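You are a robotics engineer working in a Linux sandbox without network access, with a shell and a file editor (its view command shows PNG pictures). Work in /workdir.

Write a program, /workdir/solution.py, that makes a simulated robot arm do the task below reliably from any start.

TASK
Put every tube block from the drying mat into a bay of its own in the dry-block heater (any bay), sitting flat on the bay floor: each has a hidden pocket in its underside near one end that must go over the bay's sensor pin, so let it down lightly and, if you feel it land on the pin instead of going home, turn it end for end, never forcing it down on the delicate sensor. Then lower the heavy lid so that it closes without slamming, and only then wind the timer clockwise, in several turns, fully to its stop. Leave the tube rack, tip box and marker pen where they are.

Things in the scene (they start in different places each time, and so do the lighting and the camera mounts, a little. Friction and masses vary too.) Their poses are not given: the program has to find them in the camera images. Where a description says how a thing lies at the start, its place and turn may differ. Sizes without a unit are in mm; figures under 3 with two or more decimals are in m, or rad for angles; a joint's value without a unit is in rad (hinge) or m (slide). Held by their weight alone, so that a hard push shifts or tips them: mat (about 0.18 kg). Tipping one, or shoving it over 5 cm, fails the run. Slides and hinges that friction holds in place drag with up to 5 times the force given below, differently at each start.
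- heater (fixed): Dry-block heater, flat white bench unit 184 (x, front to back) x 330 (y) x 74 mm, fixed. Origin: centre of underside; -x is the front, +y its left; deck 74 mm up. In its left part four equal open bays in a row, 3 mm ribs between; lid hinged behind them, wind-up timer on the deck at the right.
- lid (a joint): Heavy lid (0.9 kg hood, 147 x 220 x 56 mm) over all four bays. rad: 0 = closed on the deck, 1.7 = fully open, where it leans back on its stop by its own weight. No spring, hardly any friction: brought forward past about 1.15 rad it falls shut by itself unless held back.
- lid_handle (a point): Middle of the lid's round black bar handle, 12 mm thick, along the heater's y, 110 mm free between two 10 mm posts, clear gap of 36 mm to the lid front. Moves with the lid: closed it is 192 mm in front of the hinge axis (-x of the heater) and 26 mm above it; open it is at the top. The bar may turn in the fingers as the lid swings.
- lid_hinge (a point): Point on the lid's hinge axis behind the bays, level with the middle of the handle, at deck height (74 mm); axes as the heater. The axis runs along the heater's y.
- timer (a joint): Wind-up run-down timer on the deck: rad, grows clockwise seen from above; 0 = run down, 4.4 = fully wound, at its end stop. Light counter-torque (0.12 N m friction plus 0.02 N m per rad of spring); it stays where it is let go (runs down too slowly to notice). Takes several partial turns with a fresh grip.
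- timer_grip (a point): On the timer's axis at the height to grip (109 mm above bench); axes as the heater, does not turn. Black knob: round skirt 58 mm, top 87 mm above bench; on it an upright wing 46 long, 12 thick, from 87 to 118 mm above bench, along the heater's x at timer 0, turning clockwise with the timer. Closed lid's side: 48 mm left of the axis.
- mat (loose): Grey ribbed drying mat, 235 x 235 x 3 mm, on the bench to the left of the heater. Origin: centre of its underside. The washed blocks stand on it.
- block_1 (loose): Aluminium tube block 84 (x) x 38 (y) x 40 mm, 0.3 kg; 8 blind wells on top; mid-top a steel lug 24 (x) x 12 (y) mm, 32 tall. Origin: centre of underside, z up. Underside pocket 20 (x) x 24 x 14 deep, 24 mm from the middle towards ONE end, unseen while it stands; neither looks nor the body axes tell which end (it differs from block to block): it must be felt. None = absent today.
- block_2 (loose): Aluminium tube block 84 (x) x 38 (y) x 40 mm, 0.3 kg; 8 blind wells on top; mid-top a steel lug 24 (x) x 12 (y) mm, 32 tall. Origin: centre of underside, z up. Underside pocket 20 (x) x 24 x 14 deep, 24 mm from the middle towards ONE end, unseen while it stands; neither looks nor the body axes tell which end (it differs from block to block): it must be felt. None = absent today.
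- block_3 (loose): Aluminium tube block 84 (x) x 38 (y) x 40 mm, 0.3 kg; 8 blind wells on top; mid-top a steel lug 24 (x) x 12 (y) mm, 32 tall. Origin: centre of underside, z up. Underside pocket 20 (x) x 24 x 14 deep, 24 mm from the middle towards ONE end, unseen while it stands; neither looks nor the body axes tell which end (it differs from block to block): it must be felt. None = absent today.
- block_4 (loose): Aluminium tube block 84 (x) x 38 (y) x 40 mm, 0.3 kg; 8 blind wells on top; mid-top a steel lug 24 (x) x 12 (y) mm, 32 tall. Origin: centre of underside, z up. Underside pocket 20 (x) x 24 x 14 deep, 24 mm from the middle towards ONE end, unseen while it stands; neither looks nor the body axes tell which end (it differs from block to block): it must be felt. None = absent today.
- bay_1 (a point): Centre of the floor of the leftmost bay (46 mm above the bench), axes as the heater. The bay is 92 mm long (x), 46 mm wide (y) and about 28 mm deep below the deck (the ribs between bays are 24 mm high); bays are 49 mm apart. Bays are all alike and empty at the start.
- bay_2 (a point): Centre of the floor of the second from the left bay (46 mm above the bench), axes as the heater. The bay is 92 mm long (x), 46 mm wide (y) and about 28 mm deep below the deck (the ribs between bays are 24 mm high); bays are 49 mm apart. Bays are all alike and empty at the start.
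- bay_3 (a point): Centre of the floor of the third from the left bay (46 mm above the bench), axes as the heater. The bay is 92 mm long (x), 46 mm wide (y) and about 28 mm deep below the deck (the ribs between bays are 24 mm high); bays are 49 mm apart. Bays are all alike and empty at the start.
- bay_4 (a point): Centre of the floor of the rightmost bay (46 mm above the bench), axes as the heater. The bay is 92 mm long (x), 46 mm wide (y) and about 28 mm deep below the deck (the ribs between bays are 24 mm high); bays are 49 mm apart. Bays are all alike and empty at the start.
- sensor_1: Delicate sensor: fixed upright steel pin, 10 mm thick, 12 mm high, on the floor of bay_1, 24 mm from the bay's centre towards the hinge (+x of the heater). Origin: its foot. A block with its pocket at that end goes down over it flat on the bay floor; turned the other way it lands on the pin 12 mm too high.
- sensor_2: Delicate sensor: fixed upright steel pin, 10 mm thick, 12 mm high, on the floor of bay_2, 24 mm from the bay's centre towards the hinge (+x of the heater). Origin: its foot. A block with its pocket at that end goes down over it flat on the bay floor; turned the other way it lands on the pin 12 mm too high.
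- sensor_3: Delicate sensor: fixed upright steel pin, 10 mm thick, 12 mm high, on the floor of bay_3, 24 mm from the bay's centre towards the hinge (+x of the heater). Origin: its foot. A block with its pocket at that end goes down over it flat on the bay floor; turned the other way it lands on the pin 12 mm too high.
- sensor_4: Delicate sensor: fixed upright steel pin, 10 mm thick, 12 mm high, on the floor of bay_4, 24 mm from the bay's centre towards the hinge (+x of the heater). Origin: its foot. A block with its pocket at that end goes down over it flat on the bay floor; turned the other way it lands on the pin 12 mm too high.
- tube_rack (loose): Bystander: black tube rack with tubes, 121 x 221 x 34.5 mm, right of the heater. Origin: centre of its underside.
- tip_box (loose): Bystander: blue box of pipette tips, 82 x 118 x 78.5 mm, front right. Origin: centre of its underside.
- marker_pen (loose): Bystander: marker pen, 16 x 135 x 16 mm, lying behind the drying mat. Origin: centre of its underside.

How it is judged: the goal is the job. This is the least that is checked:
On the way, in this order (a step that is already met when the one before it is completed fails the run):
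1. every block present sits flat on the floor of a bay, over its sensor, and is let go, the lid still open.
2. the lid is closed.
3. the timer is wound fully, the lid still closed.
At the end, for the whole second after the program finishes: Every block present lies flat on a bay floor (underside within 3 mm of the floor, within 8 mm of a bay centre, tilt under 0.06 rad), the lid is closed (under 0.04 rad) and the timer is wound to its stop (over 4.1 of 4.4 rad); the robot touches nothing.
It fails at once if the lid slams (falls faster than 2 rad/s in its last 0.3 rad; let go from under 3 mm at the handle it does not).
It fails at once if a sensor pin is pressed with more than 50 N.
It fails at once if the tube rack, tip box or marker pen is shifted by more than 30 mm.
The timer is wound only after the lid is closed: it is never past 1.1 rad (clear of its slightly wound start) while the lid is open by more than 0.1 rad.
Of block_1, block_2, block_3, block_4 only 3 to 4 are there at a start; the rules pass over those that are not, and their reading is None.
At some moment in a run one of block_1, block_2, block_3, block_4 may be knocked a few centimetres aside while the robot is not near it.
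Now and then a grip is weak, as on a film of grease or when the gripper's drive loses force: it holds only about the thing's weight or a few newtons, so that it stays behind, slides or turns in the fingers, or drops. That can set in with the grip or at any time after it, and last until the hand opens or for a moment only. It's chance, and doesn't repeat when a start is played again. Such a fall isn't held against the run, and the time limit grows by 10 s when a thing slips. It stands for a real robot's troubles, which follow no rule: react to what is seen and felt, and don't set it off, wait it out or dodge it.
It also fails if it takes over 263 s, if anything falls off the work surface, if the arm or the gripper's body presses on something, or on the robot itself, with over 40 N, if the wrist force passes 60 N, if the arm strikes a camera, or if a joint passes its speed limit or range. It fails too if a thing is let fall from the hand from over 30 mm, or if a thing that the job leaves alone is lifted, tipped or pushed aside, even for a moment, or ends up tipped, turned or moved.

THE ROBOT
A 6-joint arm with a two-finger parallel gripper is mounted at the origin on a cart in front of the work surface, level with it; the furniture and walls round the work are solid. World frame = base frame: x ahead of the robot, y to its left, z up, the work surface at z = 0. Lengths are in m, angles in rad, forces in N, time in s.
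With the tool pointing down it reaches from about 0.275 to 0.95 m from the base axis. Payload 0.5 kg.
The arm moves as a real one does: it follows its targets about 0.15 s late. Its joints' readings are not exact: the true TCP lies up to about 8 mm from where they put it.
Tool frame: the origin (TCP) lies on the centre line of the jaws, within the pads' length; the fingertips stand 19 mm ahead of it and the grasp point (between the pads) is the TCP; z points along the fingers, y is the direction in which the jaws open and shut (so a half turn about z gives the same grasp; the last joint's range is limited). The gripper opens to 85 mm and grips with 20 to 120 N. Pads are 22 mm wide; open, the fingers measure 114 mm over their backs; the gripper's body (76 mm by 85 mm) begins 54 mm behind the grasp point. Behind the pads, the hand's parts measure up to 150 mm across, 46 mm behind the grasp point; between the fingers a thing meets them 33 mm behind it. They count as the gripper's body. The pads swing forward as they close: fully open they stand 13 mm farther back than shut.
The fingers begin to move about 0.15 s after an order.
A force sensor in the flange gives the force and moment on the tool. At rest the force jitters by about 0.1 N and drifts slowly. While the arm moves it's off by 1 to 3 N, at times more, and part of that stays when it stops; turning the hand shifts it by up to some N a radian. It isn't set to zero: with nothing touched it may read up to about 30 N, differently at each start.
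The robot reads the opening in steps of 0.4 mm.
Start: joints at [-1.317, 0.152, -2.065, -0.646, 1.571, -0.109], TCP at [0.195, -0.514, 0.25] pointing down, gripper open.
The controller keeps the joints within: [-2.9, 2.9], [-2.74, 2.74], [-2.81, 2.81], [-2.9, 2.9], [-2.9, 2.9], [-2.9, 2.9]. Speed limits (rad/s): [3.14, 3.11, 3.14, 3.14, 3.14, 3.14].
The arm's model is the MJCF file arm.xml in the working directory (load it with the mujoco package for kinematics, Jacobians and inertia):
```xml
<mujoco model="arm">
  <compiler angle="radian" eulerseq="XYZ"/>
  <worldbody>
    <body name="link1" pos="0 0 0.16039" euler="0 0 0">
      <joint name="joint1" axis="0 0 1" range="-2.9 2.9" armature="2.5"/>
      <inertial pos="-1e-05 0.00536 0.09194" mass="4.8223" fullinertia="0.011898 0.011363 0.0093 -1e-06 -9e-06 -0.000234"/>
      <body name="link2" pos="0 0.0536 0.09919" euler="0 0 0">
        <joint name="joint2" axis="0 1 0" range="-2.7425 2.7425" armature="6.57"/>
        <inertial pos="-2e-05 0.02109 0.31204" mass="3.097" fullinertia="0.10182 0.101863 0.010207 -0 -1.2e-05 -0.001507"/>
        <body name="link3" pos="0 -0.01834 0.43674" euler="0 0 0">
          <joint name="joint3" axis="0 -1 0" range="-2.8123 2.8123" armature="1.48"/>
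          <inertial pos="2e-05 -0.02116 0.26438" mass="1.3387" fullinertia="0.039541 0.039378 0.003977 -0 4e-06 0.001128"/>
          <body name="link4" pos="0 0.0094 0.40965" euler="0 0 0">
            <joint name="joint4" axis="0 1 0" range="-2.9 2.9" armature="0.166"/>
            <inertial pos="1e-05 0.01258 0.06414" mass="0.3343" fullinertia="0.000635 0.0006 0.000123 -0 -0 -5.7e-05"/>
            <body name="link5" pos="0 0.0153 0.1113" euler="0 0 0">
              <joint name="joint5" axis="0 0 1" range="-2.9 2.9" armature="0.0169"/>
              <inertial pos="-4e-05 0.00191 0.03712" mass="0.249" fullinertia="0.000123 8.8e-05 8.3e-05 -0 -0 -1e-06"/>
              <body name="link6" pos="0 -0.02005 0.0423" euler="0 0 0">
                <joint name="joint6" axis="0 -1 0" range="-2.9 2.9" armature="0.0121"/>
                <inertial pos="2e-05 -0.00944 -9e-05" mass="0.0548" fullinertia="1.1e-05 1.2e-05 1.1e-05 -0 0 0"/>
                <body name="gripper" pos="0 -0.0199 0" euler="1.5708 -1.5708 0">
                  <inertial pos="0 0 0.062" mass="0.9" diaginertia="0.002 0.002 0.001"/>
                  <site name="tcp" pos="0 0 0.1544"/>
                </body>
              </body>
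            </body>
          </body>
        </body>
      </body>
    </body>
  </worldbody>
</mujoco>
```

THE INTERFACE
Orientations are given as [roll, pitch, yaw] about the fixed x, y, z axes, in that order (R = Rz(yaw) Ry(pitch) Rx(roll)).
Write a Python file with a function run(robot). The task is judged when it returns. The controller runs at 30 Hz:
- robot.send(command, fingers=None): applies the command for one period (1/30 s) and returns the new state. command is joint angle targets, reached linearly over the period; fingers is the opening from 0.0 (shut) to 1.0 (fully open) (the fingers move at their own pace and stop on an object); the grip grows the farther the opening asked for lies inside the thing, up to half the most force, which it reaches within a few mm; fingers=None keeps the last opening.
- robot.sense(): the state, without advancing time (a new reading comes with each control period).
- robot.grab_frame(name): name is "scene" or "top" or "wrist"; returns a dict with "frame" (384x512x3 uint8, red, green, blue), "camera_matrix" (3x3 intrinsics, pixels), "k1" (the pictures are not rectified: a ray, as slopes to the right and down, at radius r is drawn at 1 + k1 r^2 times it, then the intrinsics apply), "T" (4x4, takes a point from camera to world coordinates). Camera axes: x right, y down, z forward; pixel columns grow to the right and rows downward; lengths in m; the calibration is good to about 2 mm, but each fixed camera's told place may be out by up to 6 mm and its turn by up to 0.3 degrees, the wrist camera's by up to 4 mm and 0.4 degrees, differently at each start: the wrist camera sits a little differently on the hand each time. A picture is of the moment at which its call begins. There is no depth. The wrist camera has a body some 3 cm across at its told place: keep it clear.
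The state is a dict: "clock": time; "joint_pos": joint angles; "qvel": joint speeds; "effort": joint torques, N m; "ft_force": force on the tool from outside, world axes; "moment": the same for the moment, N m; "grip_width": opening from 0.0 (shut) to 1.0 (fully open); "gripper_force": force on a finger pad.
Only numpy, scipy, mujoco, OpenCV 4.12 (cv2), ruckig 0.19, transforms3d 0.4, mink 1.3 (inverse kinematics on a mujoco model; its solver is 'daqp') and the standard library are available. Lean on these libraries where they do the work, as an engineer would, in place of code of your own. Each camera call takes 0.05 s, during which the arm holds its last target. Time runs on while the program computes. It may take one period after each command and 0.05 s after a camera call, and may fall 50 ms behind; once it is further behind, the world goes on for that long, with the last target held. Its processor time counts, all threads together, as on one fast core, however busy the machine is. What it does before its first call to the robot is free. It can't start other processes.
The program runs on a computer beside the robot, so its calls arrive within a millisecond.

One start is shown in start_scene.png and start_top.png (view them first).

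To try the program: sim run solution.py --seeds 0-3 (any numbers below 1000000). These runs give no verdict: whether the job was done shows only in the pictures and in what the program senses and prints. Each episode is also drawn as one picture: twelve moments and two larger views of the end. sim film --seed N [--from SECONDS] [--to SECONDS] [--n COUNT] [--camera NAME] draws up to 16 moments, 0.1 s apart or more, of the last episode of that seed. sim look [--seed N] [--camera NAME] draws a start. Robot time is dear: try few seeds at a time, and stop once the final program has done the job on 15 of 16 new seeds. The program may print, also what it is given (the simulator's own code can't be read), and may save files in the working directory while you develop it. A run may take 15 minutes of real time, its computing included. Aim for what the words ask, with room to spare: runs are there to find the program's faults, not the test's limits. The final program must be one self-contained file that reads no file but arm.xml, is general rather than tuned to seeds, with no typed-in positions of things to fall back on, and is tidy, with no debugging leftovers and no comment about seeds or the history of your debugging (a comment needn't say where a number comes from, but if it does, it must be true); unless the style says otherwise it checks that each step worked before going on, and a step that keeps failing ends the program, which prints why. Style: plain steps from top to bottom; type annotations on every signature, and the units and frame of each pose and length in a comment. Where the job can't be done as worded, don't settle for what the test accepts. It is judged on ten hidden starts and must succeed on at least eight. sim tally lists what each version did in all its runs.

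View /workdir/start_scene.png

View /workdir/start_top.png

```bash
cd /workdir; ls -la; cat arm.xml | head -5; sim --help; sim run --help; sim film --help; sim look --help; nproc; python -V
```

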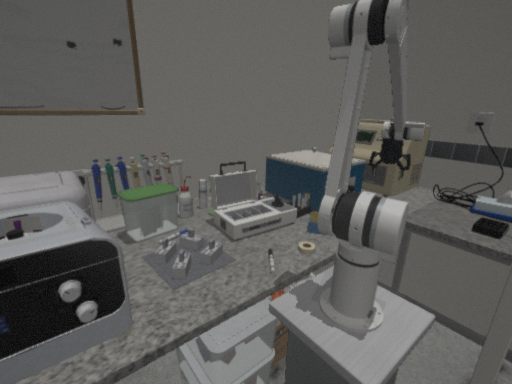

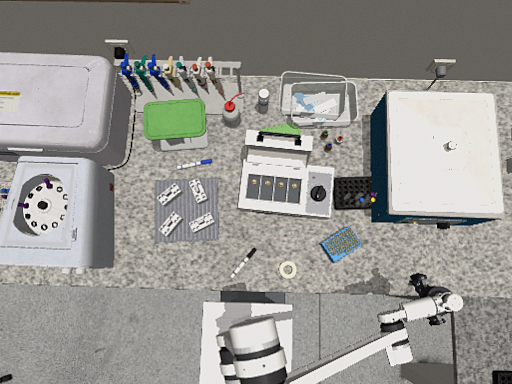

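```text
total 660
drwxr-xr-x  3 agent agent   4096 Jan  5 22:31 .
drwxr-xr-x 23 root  root    4096 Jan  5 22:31 ..
-rw-r--r--  1 agent agent   2071 Jan  1  1970 arm.xml
drwxr-xr-x  2 agent agent   4096 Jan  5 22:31 pics
-rw-r--r--  1 agent agent 298354 Jan  1  1970 start_scene.png
-rw-r--r--  1 agent agent 358036 Jan  1  1970 start_top.png
<mujoco model="arm">
  <compiler angle="radian" eulerseq="XYZ"/>
  <worldbody>
    <body name="link1" pos="0 0 0.16039" euler="0 0 0">
      <joint name="joint1" axis="0 0 1" range="-2.9 2.9" armature="2.5"/>
usage: sim [-h] {run,look,film,tally} ...

positional arguments:
  {run,look,film,tally}

options:
  -h, --help            show this help message and exit
usage: sim run [-h] [--seeds SEEDS] [--film] program

positional arguments:
  program

options:
  -h, --help     show this help message and exit
  --seeds SEEDS
  --film
usage: sim film [-h] [--seed SEED] [--from START] [--to STOP] [--n N]
                [--camera CAMERA]

options:
  -h, --help       show this help message and exit
  --seed SEED
  --from START
  --to STOP
  --n N
  --camera CAMERA
usage: sim look [-h] [--seed SEED] [--camera CAMERA]

options:
  -h, --help       show this help message and exit
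  --seed SEED
  --camera CAMERA
4
Python 3.13.15
```

```bash
cd /workdir; for s in 1 2 3 4 5 6; do sim look --seed $s --camera top; done; sim look --seed 1 --camera wrist; sim look --seed 1; ls pics; sim tally
```

```text
picture: /workdir/pics/look_1.png
picture: /workdir/pics/look_2.png
picture: /workdir/pics/look_3.png
picture: /workdir/pics/look_4.png
picture: /workdir/pics/look_5.png
picture: /workdir/pics/look_6.png
picture: /workdir/pics/look_7.png
picture: /workdir/pics/look_8.png
look_1.png
look_2.png
look_3.png
look_4.png
look_5.png
look_6.png
look_7.png
look_8.png
no runs yet
```

```bash
cd /workdir; python -c "
import cv2,numpy as np
ims=[cv2.imread(f'pics/look_{i}.png') for i in range(1,9)]
print([i.shape for i in ims])
cv2.imwrite('m.png',np.vstack([np.hstack(ims[0:3]),np.hstack(ims[3:6])]))
"
```

View /workdir/m.png

View /workdir/pics/look_7.png

```text
[(384, 512, 3), (384, 512, 3), (384, 512, 3), (384, 512, 3), (384, 512, 3), (384, 512, 3), (384, 512, 3), (384, 512, 3)]
```

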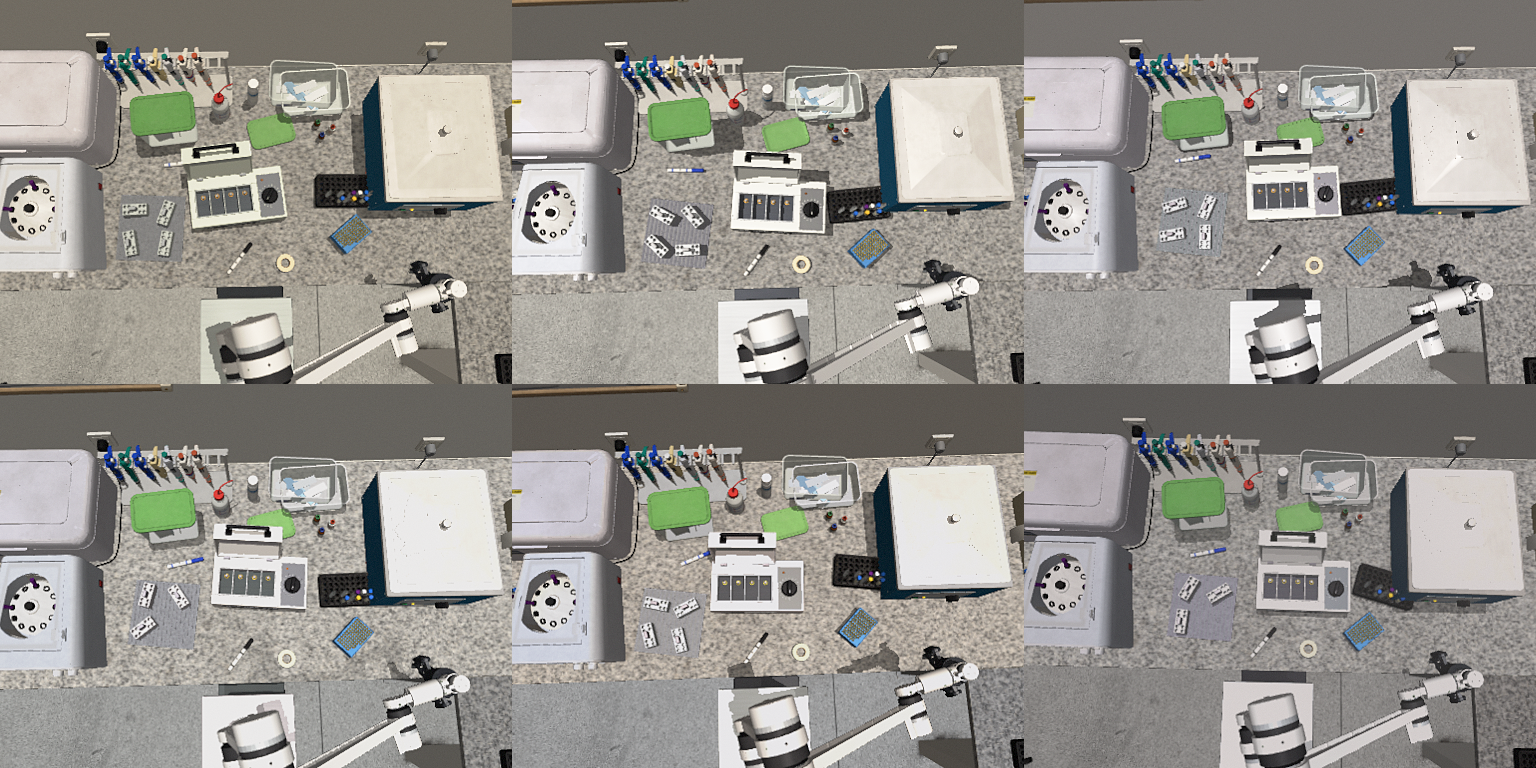

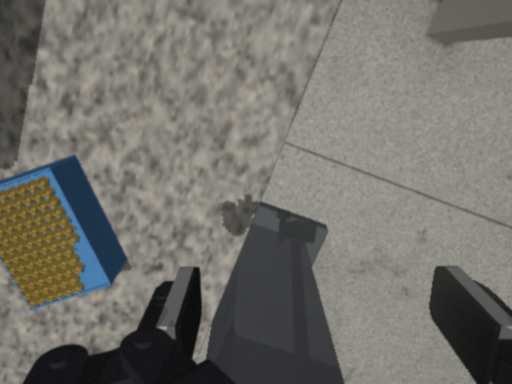

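```bash
cd /workdir; mkdir -p dev data; cat > dev/p0.py <<'E'
import pickle, numpy as np
def run(robot):
    np.set_printoptions(precision=4,suppress=True)
    s=robot.sense(); print(s)
    d={n:robot.grab_frame(n) for n in("scene","top","wrist")}
    for n,f in d.items(): print(n,f["camera_matrix"],f["k1"],f["T"],sep="\n")
    pickle.dump((s,d),open("data/p0.pkl","wb"))
E
sim run dev/p0.py --seeds 1; python - <<'E'
import pickle,mujoco,numpy as np
np.set_printoptions(precision=4,suppress=True)
s,d=pickle.load(open('data/p0.pkl','rb'))
m=mujoco.MjModel.from_xml_path('arm.xml');D=mujoco.MjData(m)
D.qpos[:]=s['joint_pos'];mujoco.mj_kinematics(m,D)
T=np.eye(4);T[:3,:3]=D.site_xmat[0].reshape(3,3);T[:3,3]=D.site_xpos[0]
print(T);print(np.linalg.inv(T)@d['wrist']['T']);print(D.xpos)
E
```

```text
seed 1: ran (1.45 s)
  peaks (forces smoothed over 0.04 s; joint_speed as a share of its limit): {'wrist_N': 0.02, 'joint_speed': 0.0}
  printed:
    {'clock': 0.0, 'joint_pos': array([-1.3172,  0.1522, -2.0659, -0.6454,  1.5708, -0.1092]), 'qvel': array([-0.0001,  0.0002, -0.0001, -0.0002,  0.0009,  0.0012]), 'effort': array([  0.006 , -13.1186,   9.6783,  -2.0337,  -0.0008,   0.0061]), 'ft_force': array([ 1.0628, -7.1138, -3.183 ]), 'moment': array([0.0202, 0.0015, 0.0112]), 'gripper_force': 0.0, 'grip_width': 1.0018149882903982}
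    scene
    [[265.042    0.     251.3368]
     [  0.     265.042  190.858 ]
     [  0.       0.       1.    ]]
    0.013684917214012647
    [[-0.6085 -0.2563  0.751  -0.2659]
     [-0.7935  0.2029 -0.5737  0.57  ]
     [-0.0053 -0.9451 -0.3268  0.4994]
     [ 0.      0.      0.      1.    ]]
    top
    [[406.1415   0.     258.8555]
     [  0.     406.1415 197.2011]
     [  0.       0.       1.    ]]
    -0.009475130386335202
    [[-0.019  -0.9854  0.1689  0.2525]
     [-0.9998  0.0182 -0.0067 -0.0351]
     [ 0.0035 -0.169  -0.9856  1.4544]
     [ 0.      0.      0.      1.    ]]
    wrist
    [[393.2737   0.     257.6477]
     [  0.     393.2737 190.0148]
     [  0.       0.       1.    ]]
    0.016269408370063715
    [[-0.935  -0.338  -0.1077  0.2441]
     [-0.3547  0.8913  0.2824 -0.5777]
     [ 0.0005  0.3023 -0.9532  0.3729]
     [ 0.      0.      0.      1.    ]]
1 run
[[ 0.3549 -0.9349 -0.0005  0.1951]
 [-0.9349 -0.3549  0.0018 -0.5137]
 [-0.0019 -0.0002 -1.      0.2496]
 [ 0.      0.      0.      1.    ]]
[[-0.0002 -0.9538 -0.3005  0.077 ]
 [ 1.     -0.0004  0.0006 -0.0232]
 [-0.0007 -0.3005  0.9538 -0.1234]
 [ 0.      0.      0.      1.    ]]
[[ 0.      0.      0.    ]
 [ 0.      0.      0.1604]
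 [ 0.0519  0.0134  0.2596]
 [ 0.0507 -0.0552  0.6913]
 [ 0.1418 -0.3692  0.4443]
 [ 0.1846 -0.4731  0.4441]
 [ 0.1952 -0.514   0.4239]
 [ 0.1952 -0.514   0.404 ]]
```

```bash
cd /workdir; cat > dev/u.py <<'E'
import numpy as np, cv2, pickle
np.set_printoptions(precision=4,suppress=True,linewidth=160)
def project(f,P):
    T=f['T'];c=(P-T[:3,3])@T[:3,:3];s=c[...,:2]/c[...,2:];s=s*(1+f['k1']*(s**2).sum(-1,keepdims=True))
    K=f['camera_matrix'];return s*[K[0,0],K[1,1]]+K[:2,2]
def ortho(f,cx,cy,z,hx,hy,res,yaw=0):
    u=np.arange(hx,-hx,-res);v=np.arange(hy,-hy,-res);U,V=np.meshgrid(u,v,indexing='ij')
    c,s=np.cos(yaw),np.sin(yaw)
    p=project(f,np.stack([cx+c*U-s*V,cy+s*U+c*V,U*0+z],-1)).astype('f4')
    return cv2.remap(f['frame'][...,::-1],p[...,0],p[...,1],cv2.INTER_CUBIC)
E
python - <<'E'
import sys;sys.path.insert(0,'dev')
from u import *
s,d=pickle.load(open('data/p0.pkl','rb'))
cv2.imwrite('m.png',ortho(d['top'],.5,0,.074,.35,.7,.001))
E
```

View /workdir/m.png

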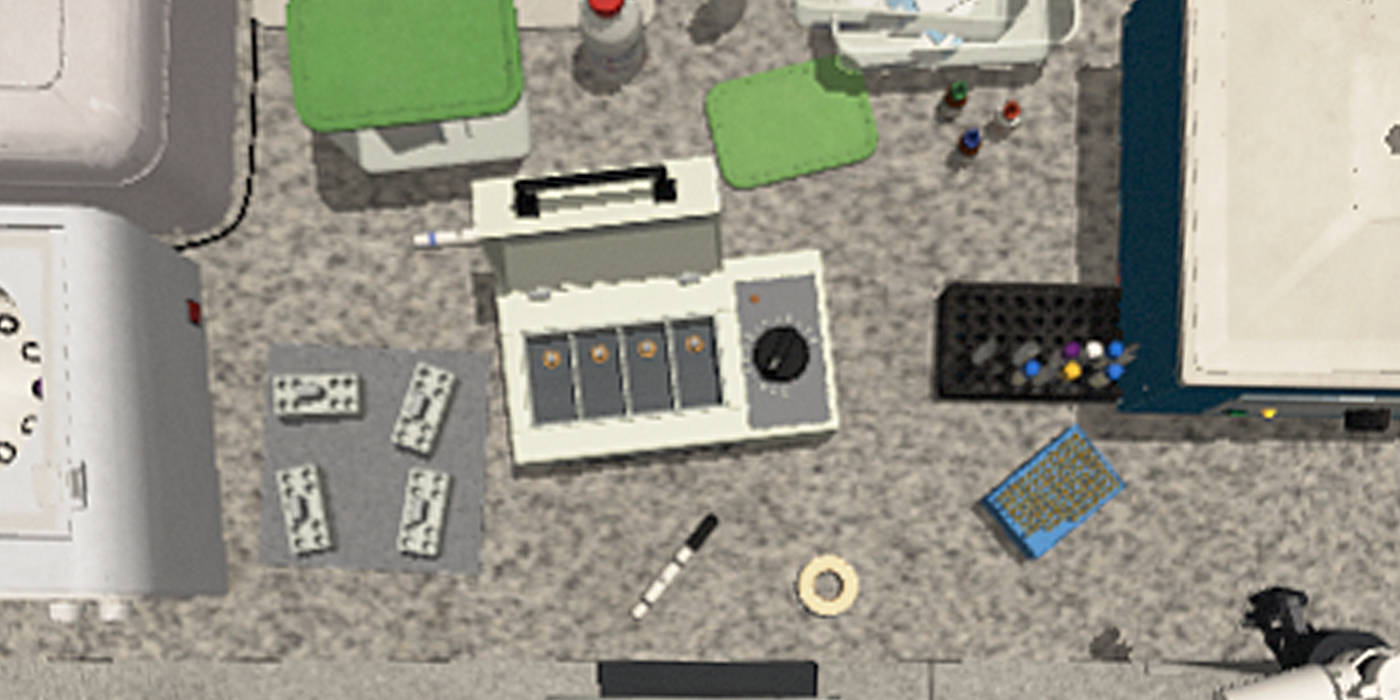

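```bash
cd /workdir; cat > dev/base.py <<'E'
import pickle, time
import numpy as np, mujoco, mink, ruckig, cv2
from scipy.spatial.transform import Rotation
DT=1/30
def tool_matrix(pose):
    T=np.eye(4)
    T[:3,:3]=(Rotation.from_rotvec([pose[4],pose[5],0])*Rotation.from_euler("xyz",[np.pi,0,pose[3]])).as_matrix()
    T[:3,3]=pose[:3]; return T
class Arm:
    def __init__(s,robot):
        s.robot=robot; s.model=mujoco.MjModel.from_xml_path("arm.xml")
        s.conf=mink.Configuration(s.model); s.meas=mink.Configuration(s.model)
        s.task=mink.FrameTask("tcp","site",1.0,1.0)
        s.state=robot.sense(); q=s.state["joint_pos"]; s.conf.update(q)
        s.pose=np.r_[s.tcp()[:3,3],q[0]-q[5],0,0]; s.log=[]
    def tcp(s):
        s.meas.update(s.state["joint_pos"]); return s.meas.get_transform_frame_to_world("tcp","site").as_matrix()
    def step(s,pose,f=None):
        s.task.set_target(mink.SE3.from_matrix(tool_matrix(pose)))
        for _ in range(3):
            s.conf.integrate_inplace(mink.solve_ik(s.conf,[s.task],1.0,"daqp",damping=1e-9),1.0)
        s.pose=np.array(pose,float); s.state=s.robot.send(s.conf.q,fingers=f); s.log.append((s.pose,s.conf.q.copy(),s.state,s.tcp()))
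    def move(s,goal,v=.35):
        otg=ruckig.Ruckig(6,DT);i=ruckig.InputParameter(6);t=ruckig.Trajectory(6)
        i.current_position=list(s.pose);i.target_position=list(goal)
        i.max_velocity=[v]*3+[1.8,.8,.8];i.max_acceleration=[1.]*3+[5,3,3];i.max_jerk=[6.]*3+[30,20,20]
        i.synchronization=ruckig.Synchronization.Phase
        otg.calculate(i,t)
        for k in range(1,int(np.ceil(t.duration/DT))+1): s.step(np.array(t.at_time(min(k*DT,t.duration))[0]))
    def wait(s,t,f=None):
        for _ in range(round(t/DT)): s.step(s.pose,f)
E
cat dev/base.py > dev/p1.py; cat >> dev/p1.py <<'E'
def run(robot):
    a=Arm(robot); shots=[]
    def shot(p,f=None,w=.6):
        a.move(np.array(p,float)); a.wait(w,f); shots.append((a.pose,a.tcp(),a.state,{n:robot.grab_frame(n) for n in("wrist","top","scene")}))
    h=np.pi/2
    a.move(np.array([.33,-.2,.3,-h,0,0]))
    shot([.43,.05,.25,-h+.12,0,0])
    shot([.45,.075,.17,-h+.12,0,0])
    shot([.40,.075,.25,0.12,0,0])
    shot([.43,.075,.25,h+.12,0,0])
    shot([.45,.075,.17,h+.12,0,0])
    shot([.45,-.06,.2,h+.12,0,0],0.5,1)
    shot([.38,.1,.25,0,0,0],0.28,1)
    shot([.39,.31,.25,-h,0,0],0,1)
    shot([.39,.31,.16,-h,0,0],1,1)
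    shot([.345,.28,.12,-h,0,0],.55,1)
    pickle.dump((shots,a.log),open("data/p1.pkl","wb"))
E
sim run dev/p1.py --seeds 1; python - <<'E'
import sys;sys.path.insert(0,'dev')
from u import *
S,L=pickle.load(open('data/p1.pkl','rb'))
I=[s[3]['wrist']['frame'][...,::-1] for s in S]
I+=[S[4][3]['scene']['frame'][...,::-1],S[9][3]['scene']['frame'][...,::-1]]
cv2.imwrite('m.png',np.vstack([np.hstack(I[i:i+3]) for i in (0,3,6,9)]))
for s in S: print(s[0],s[1][:3,3]-s[0][:3],(np.linalg.inv(s[1])@s[3]['wrist']['T'])[:3,3],s[2]['ft_force'],s[2]['moment'],s[2]['grip_width'],s[2]['clock'])
E
```

View /workdir/m.png

```text
seed 1: ran (23.03 s)
  peaks (forces smoothed over 0.04 s; joint_speed as a share of its limit): {'wrist_N': 1.1, 'joint_speed': 0.7}
seed 1 drawn, picture: /workdir/pics/film_2_1.png
1 run
[ 0.43    0.05    0.25   -1.4508  0.      0.    ] [-0.0002 -0.0002  0.    ] [ 0.077  -0.0232 -0.1234] [-0.2278 -7.4953 -3.2271] [ 0.0228 -0.0057  0.0188] 1.0018149882903982 3.2667
[ 0.45    0.075   0.17   -1.4508  0.      0.    ] [ 0.0003 -0.      0.0007] [ 0.077  -0.0232 -0.1234] [ 0.073  -7.482  -3.0641] [ 0.0209 -0.0126  0.0251] 1.0018149882903982 4.7833
[0.4   0.075 0.25  0.12  0.    0.   ] [-0.001  -0.     -0.0013] [ 0.077  -0.0232 -0.1234] [ 2.7369 -0.684  -3.6151] [0.0224 0.0455 0.0015] 1.0018149882903982 6.9333
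[0.43   0.075  0.25   1.6908 0.     0.    ] [-0.0002  0.0005  0.    ] [ 0.077  -0.0232 -0.1234] [-4.0397  1.6385 -2.9899] [-0.0297  0.03    0.0693] 1.0018149882903982 9.0833
[0.45   0.075  0.17   1.6908 0.     0.    ] [ 0.0003 -0.      0.0006] [ 0.077  -0.0232 -0.1234] [-3.2751  1.5939 -2.7189] [-0.0241  0.0249  0.0598] 1.0018149882903982 10.6
[ 0.45   -0.06    0.2     1.6908  0.      0.    ] [-0.  0. -0.] [ 0.077  -0.0232 -0.1234] [-3.8751  1.6563 -3.1115] [-0.0358  0.0317  0.0689] 0.4988290398126463 12.6833
[0.38 0.1  0.25 0.   0.   0.  ] [0.     0.     0.0001] [ 0.077  -0.0232 -0.1234] [ 2.9502 -1.6227 -3.122 ] [ 0.0194  0.0266 -0.0163] 0.27851288056206086 15.3
[ 0.39    0.31    0.25   -1.5708  0.      0.    ] [-0.0001  0.     -0.    ] [ 0.077  -0.0232 -0.1234] [-0.466  -7.6065 -2.9535] [ 0.0278 -0.0101  0.0274] 0.0 17.85
[ 0.39    0.31    0.16   -1.5708  0.      0.    ] [-0.      0.0002  0.0001] [ 0.077  -0.0232 -0.1234] [-0.2155 -8.1641 -2.7125] [ 0.0187 -0.0016  0.0258] 1.0018149882903982 19.8
[ 0.345   0.28    0.12   -1.5708  0.      0.    ] [0.     0.     0.0001] [ 0.077  -0.0232 -0.1234] [-0.2755 -7.7158 -2.9263] [ 0.0194 -0.0096  0.0405] 0.548711943793911 21.5833
```

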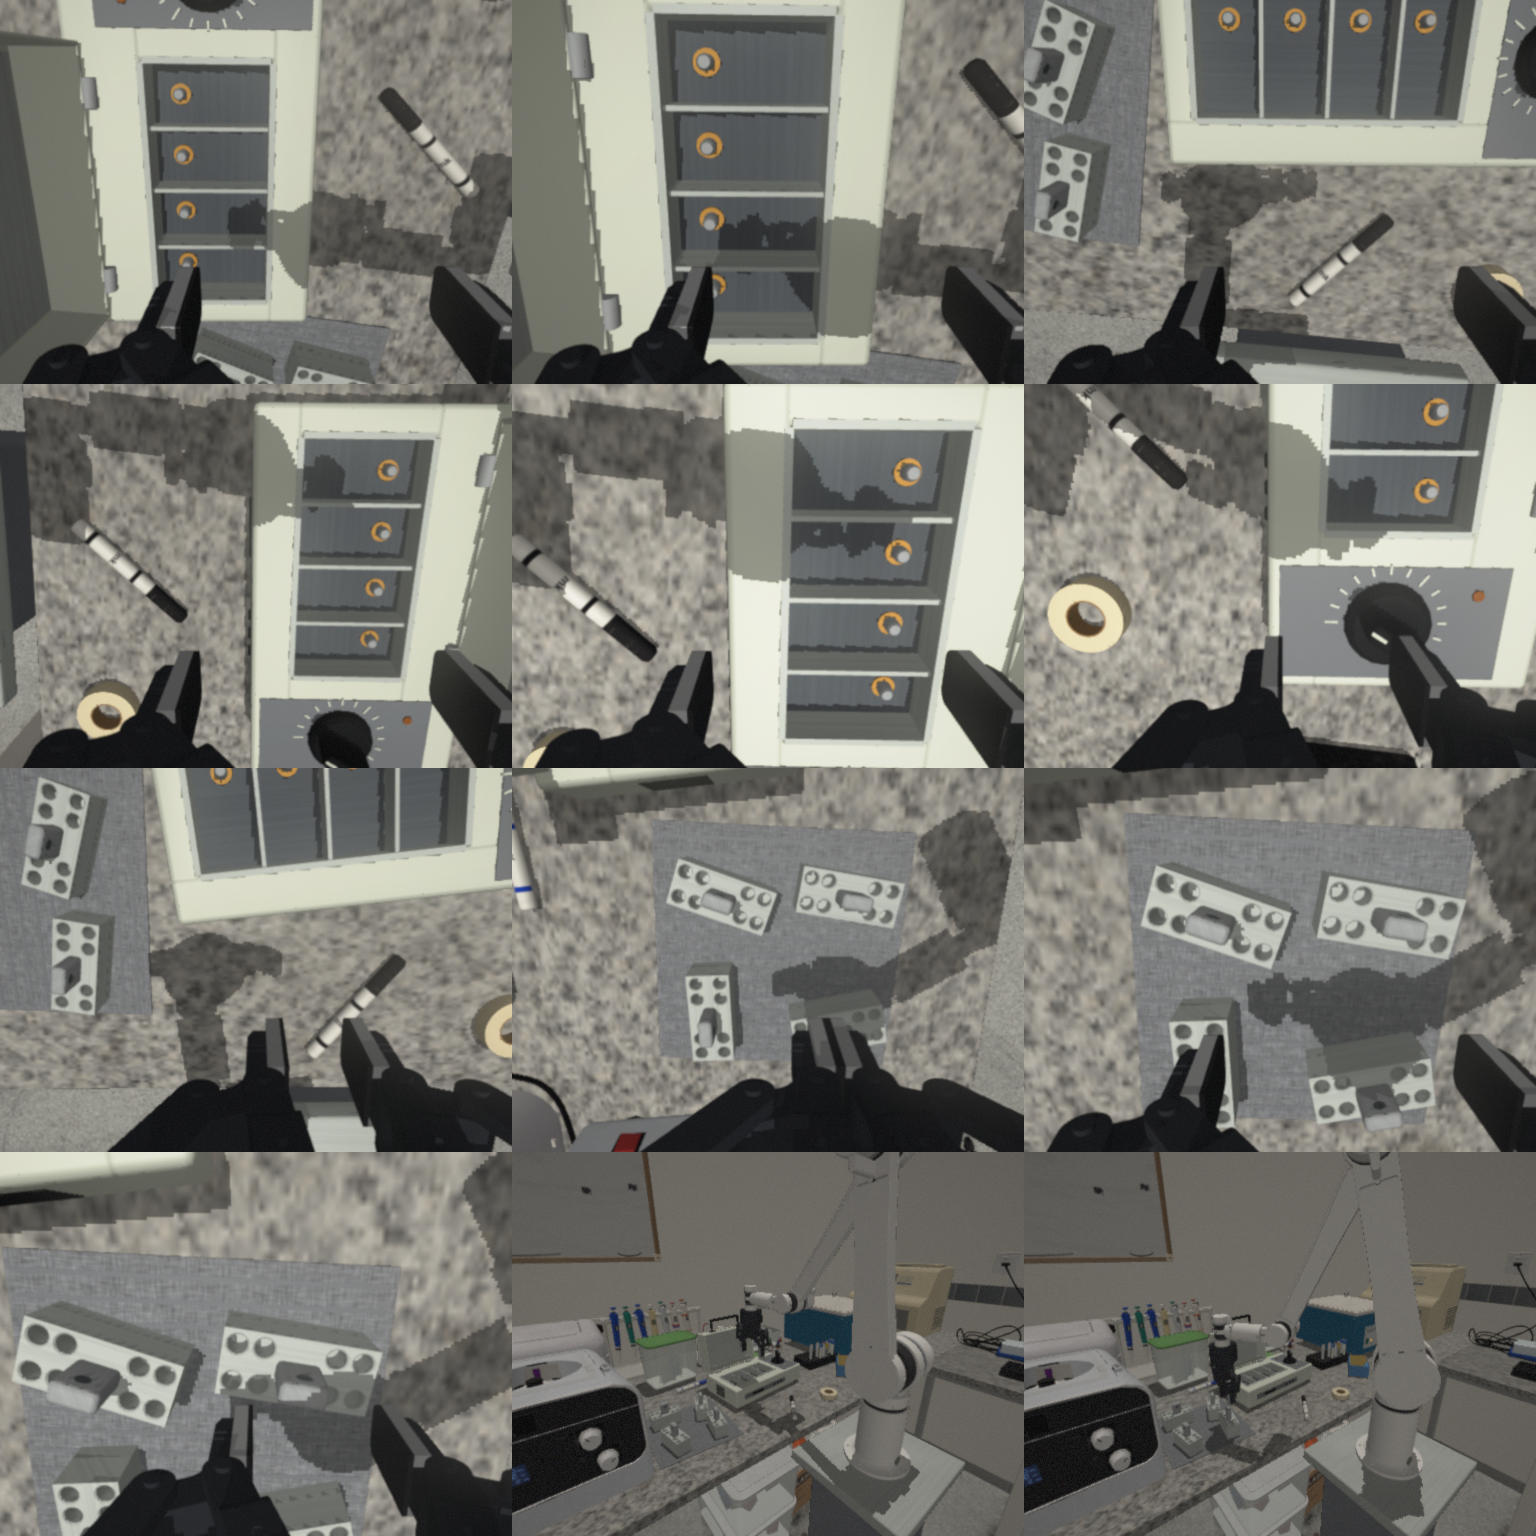

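```bash
cd /workdir; python - <<'E'
import sys;sys.path.insert(0,'dev')
from u import *
S,L=pickle.load(open('data/p1.pkl','rb'))
I=[ortho(S[i][3]['wrist'],.502,.075,.046,.03,.11,.00015,.12) for i in (0,1,3,4)]
cv2.imwrite('m.png',np.vstack(I))
I=[ortho(S[i][3]['wrist'],.39,.29,.043,.11,.04,.0002) for i in (7,8,9,6)]
cv2.imwrite('m2.png',np.hstack(I))
E
```

View /workdir/m.png

View /workdir/m2.png

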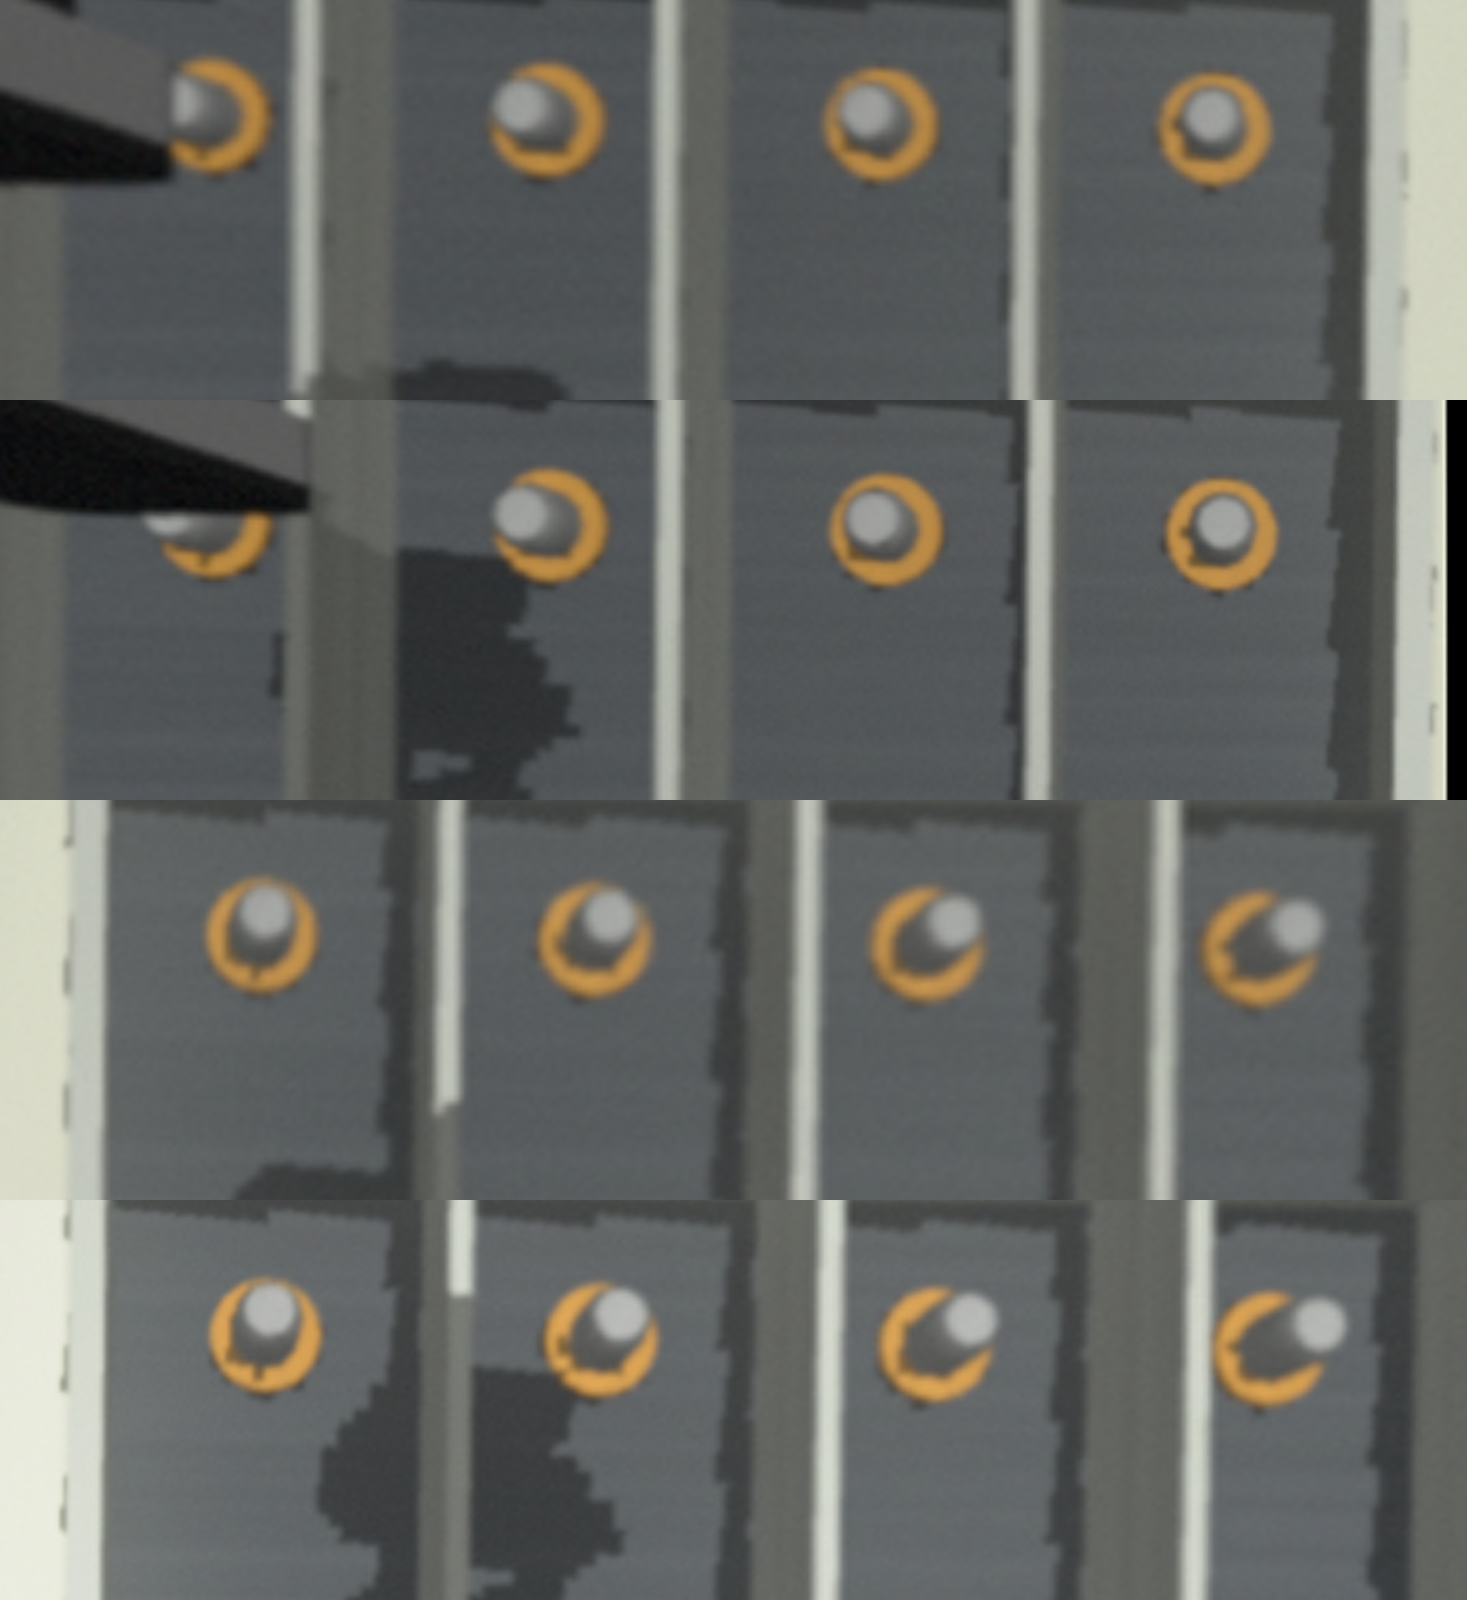

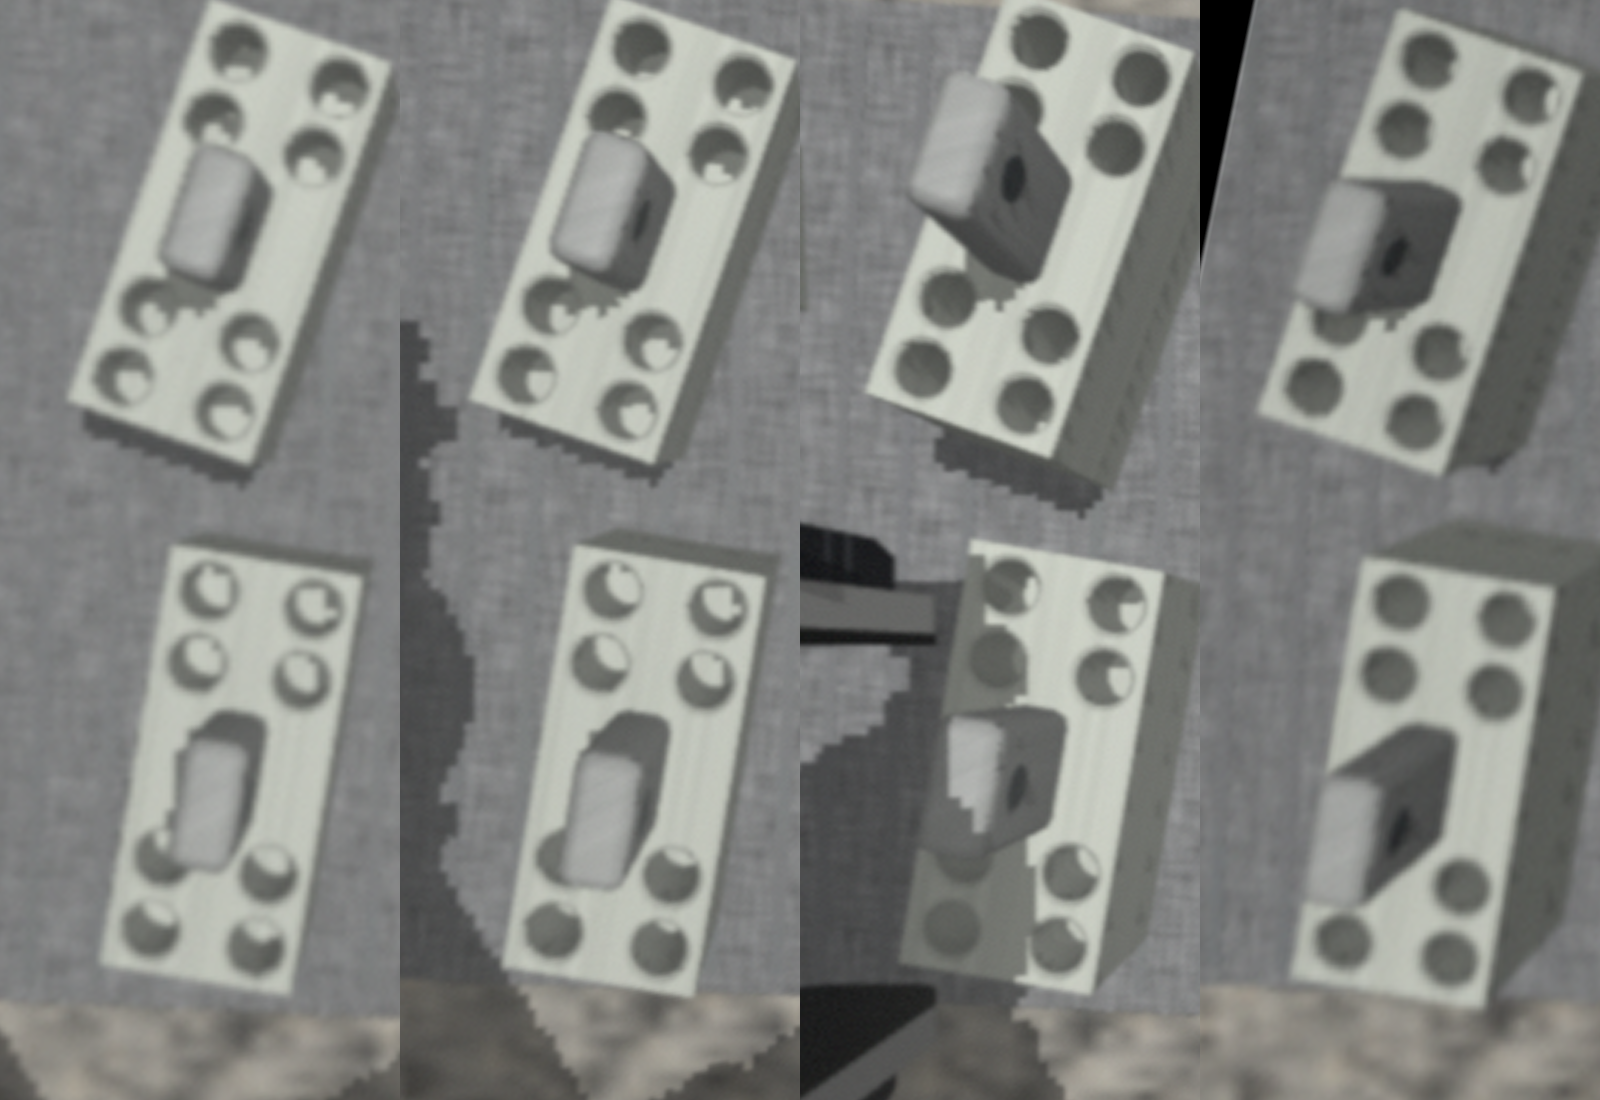

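```bash
cd /workdir; python -c "import matplotlib" ; cat >> dev/u.py <<'E'
def plot(t,series,fn='m.png',W=1500,H=230):
    out=[]
    for name,Y in series:
        Y=np.asarray(Y,float).reshape(len(t),-1);im=np.full((H,W,3),255,'u1');lo,hi=Y.min(),Y.max()+1e-9
        for k in range(5):
            y=int(H-15-(H-30)*k/4);cv2.line(im,(60,y),(W,y),(225,)*3);cv2.putText(im,f'{lo+(hi-lo)*k/4:.3g}',(2,y+4),0,.4,(0,0,0))
        for x in np.linspace(t[0],t[-1],13):
            X=int(60+(W-70)*(x-t[0])/(t[-1]-t[0]));cv2.line(im,(X,0),(X,H),(225,)*3);cv2.putText(im,f'{x:.1f}',(X-12,H-2),0,.4,(0,0,0))
        for j in range(Y.shape[1]):
            p=np.c_[60+(W-70)*(t-t[0])/(t[-1]-t[0]),H-15-(H-30)*(Y[:,j]-lo)/(hi-lo)]
            cv2.polylines(im,[p.astype('i4')],False,[(0,0,255),(0,160,0),(255,0,0),(0,0,0),(200,0,200),(0,160,200)][j],1,cv2.LINE_AA)
        cv2.putText(im,name,(70,14),0,.5,(0,0,0));out.append(im)
    cv2.imwrite(fn,np.vstack(out))
E
python - <<'E'
import sys;sys.path.insert(0,'dev')
from u import *
S,L=pickle.load(open('data/p1.pkl','rb'))
t=np.array([l[2]['clock'] for l in L])
plot(t,[('pos',[l[0][:3] for l in L]),('err mm',[np.clip(1e3*(l[3][:3,3]-l[0][:3]),-5,5) for l in L]),('F',[l[2]['ft_force'] for l in L]),('F tool',[l[3][:3,:3].T@l[2]['ft_force'] for l in L]),('M',[l[2]['moment'] for l in L]),('w',[l[2]['grip_width'] for l in L])])
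E
```

View /workdir/m.png

```text
Traceback (most recent call last):
  File "<string>", line 1, in <module>
    import matplotlib
ModuleNotFoundError: No module named 'matplotlib'
```

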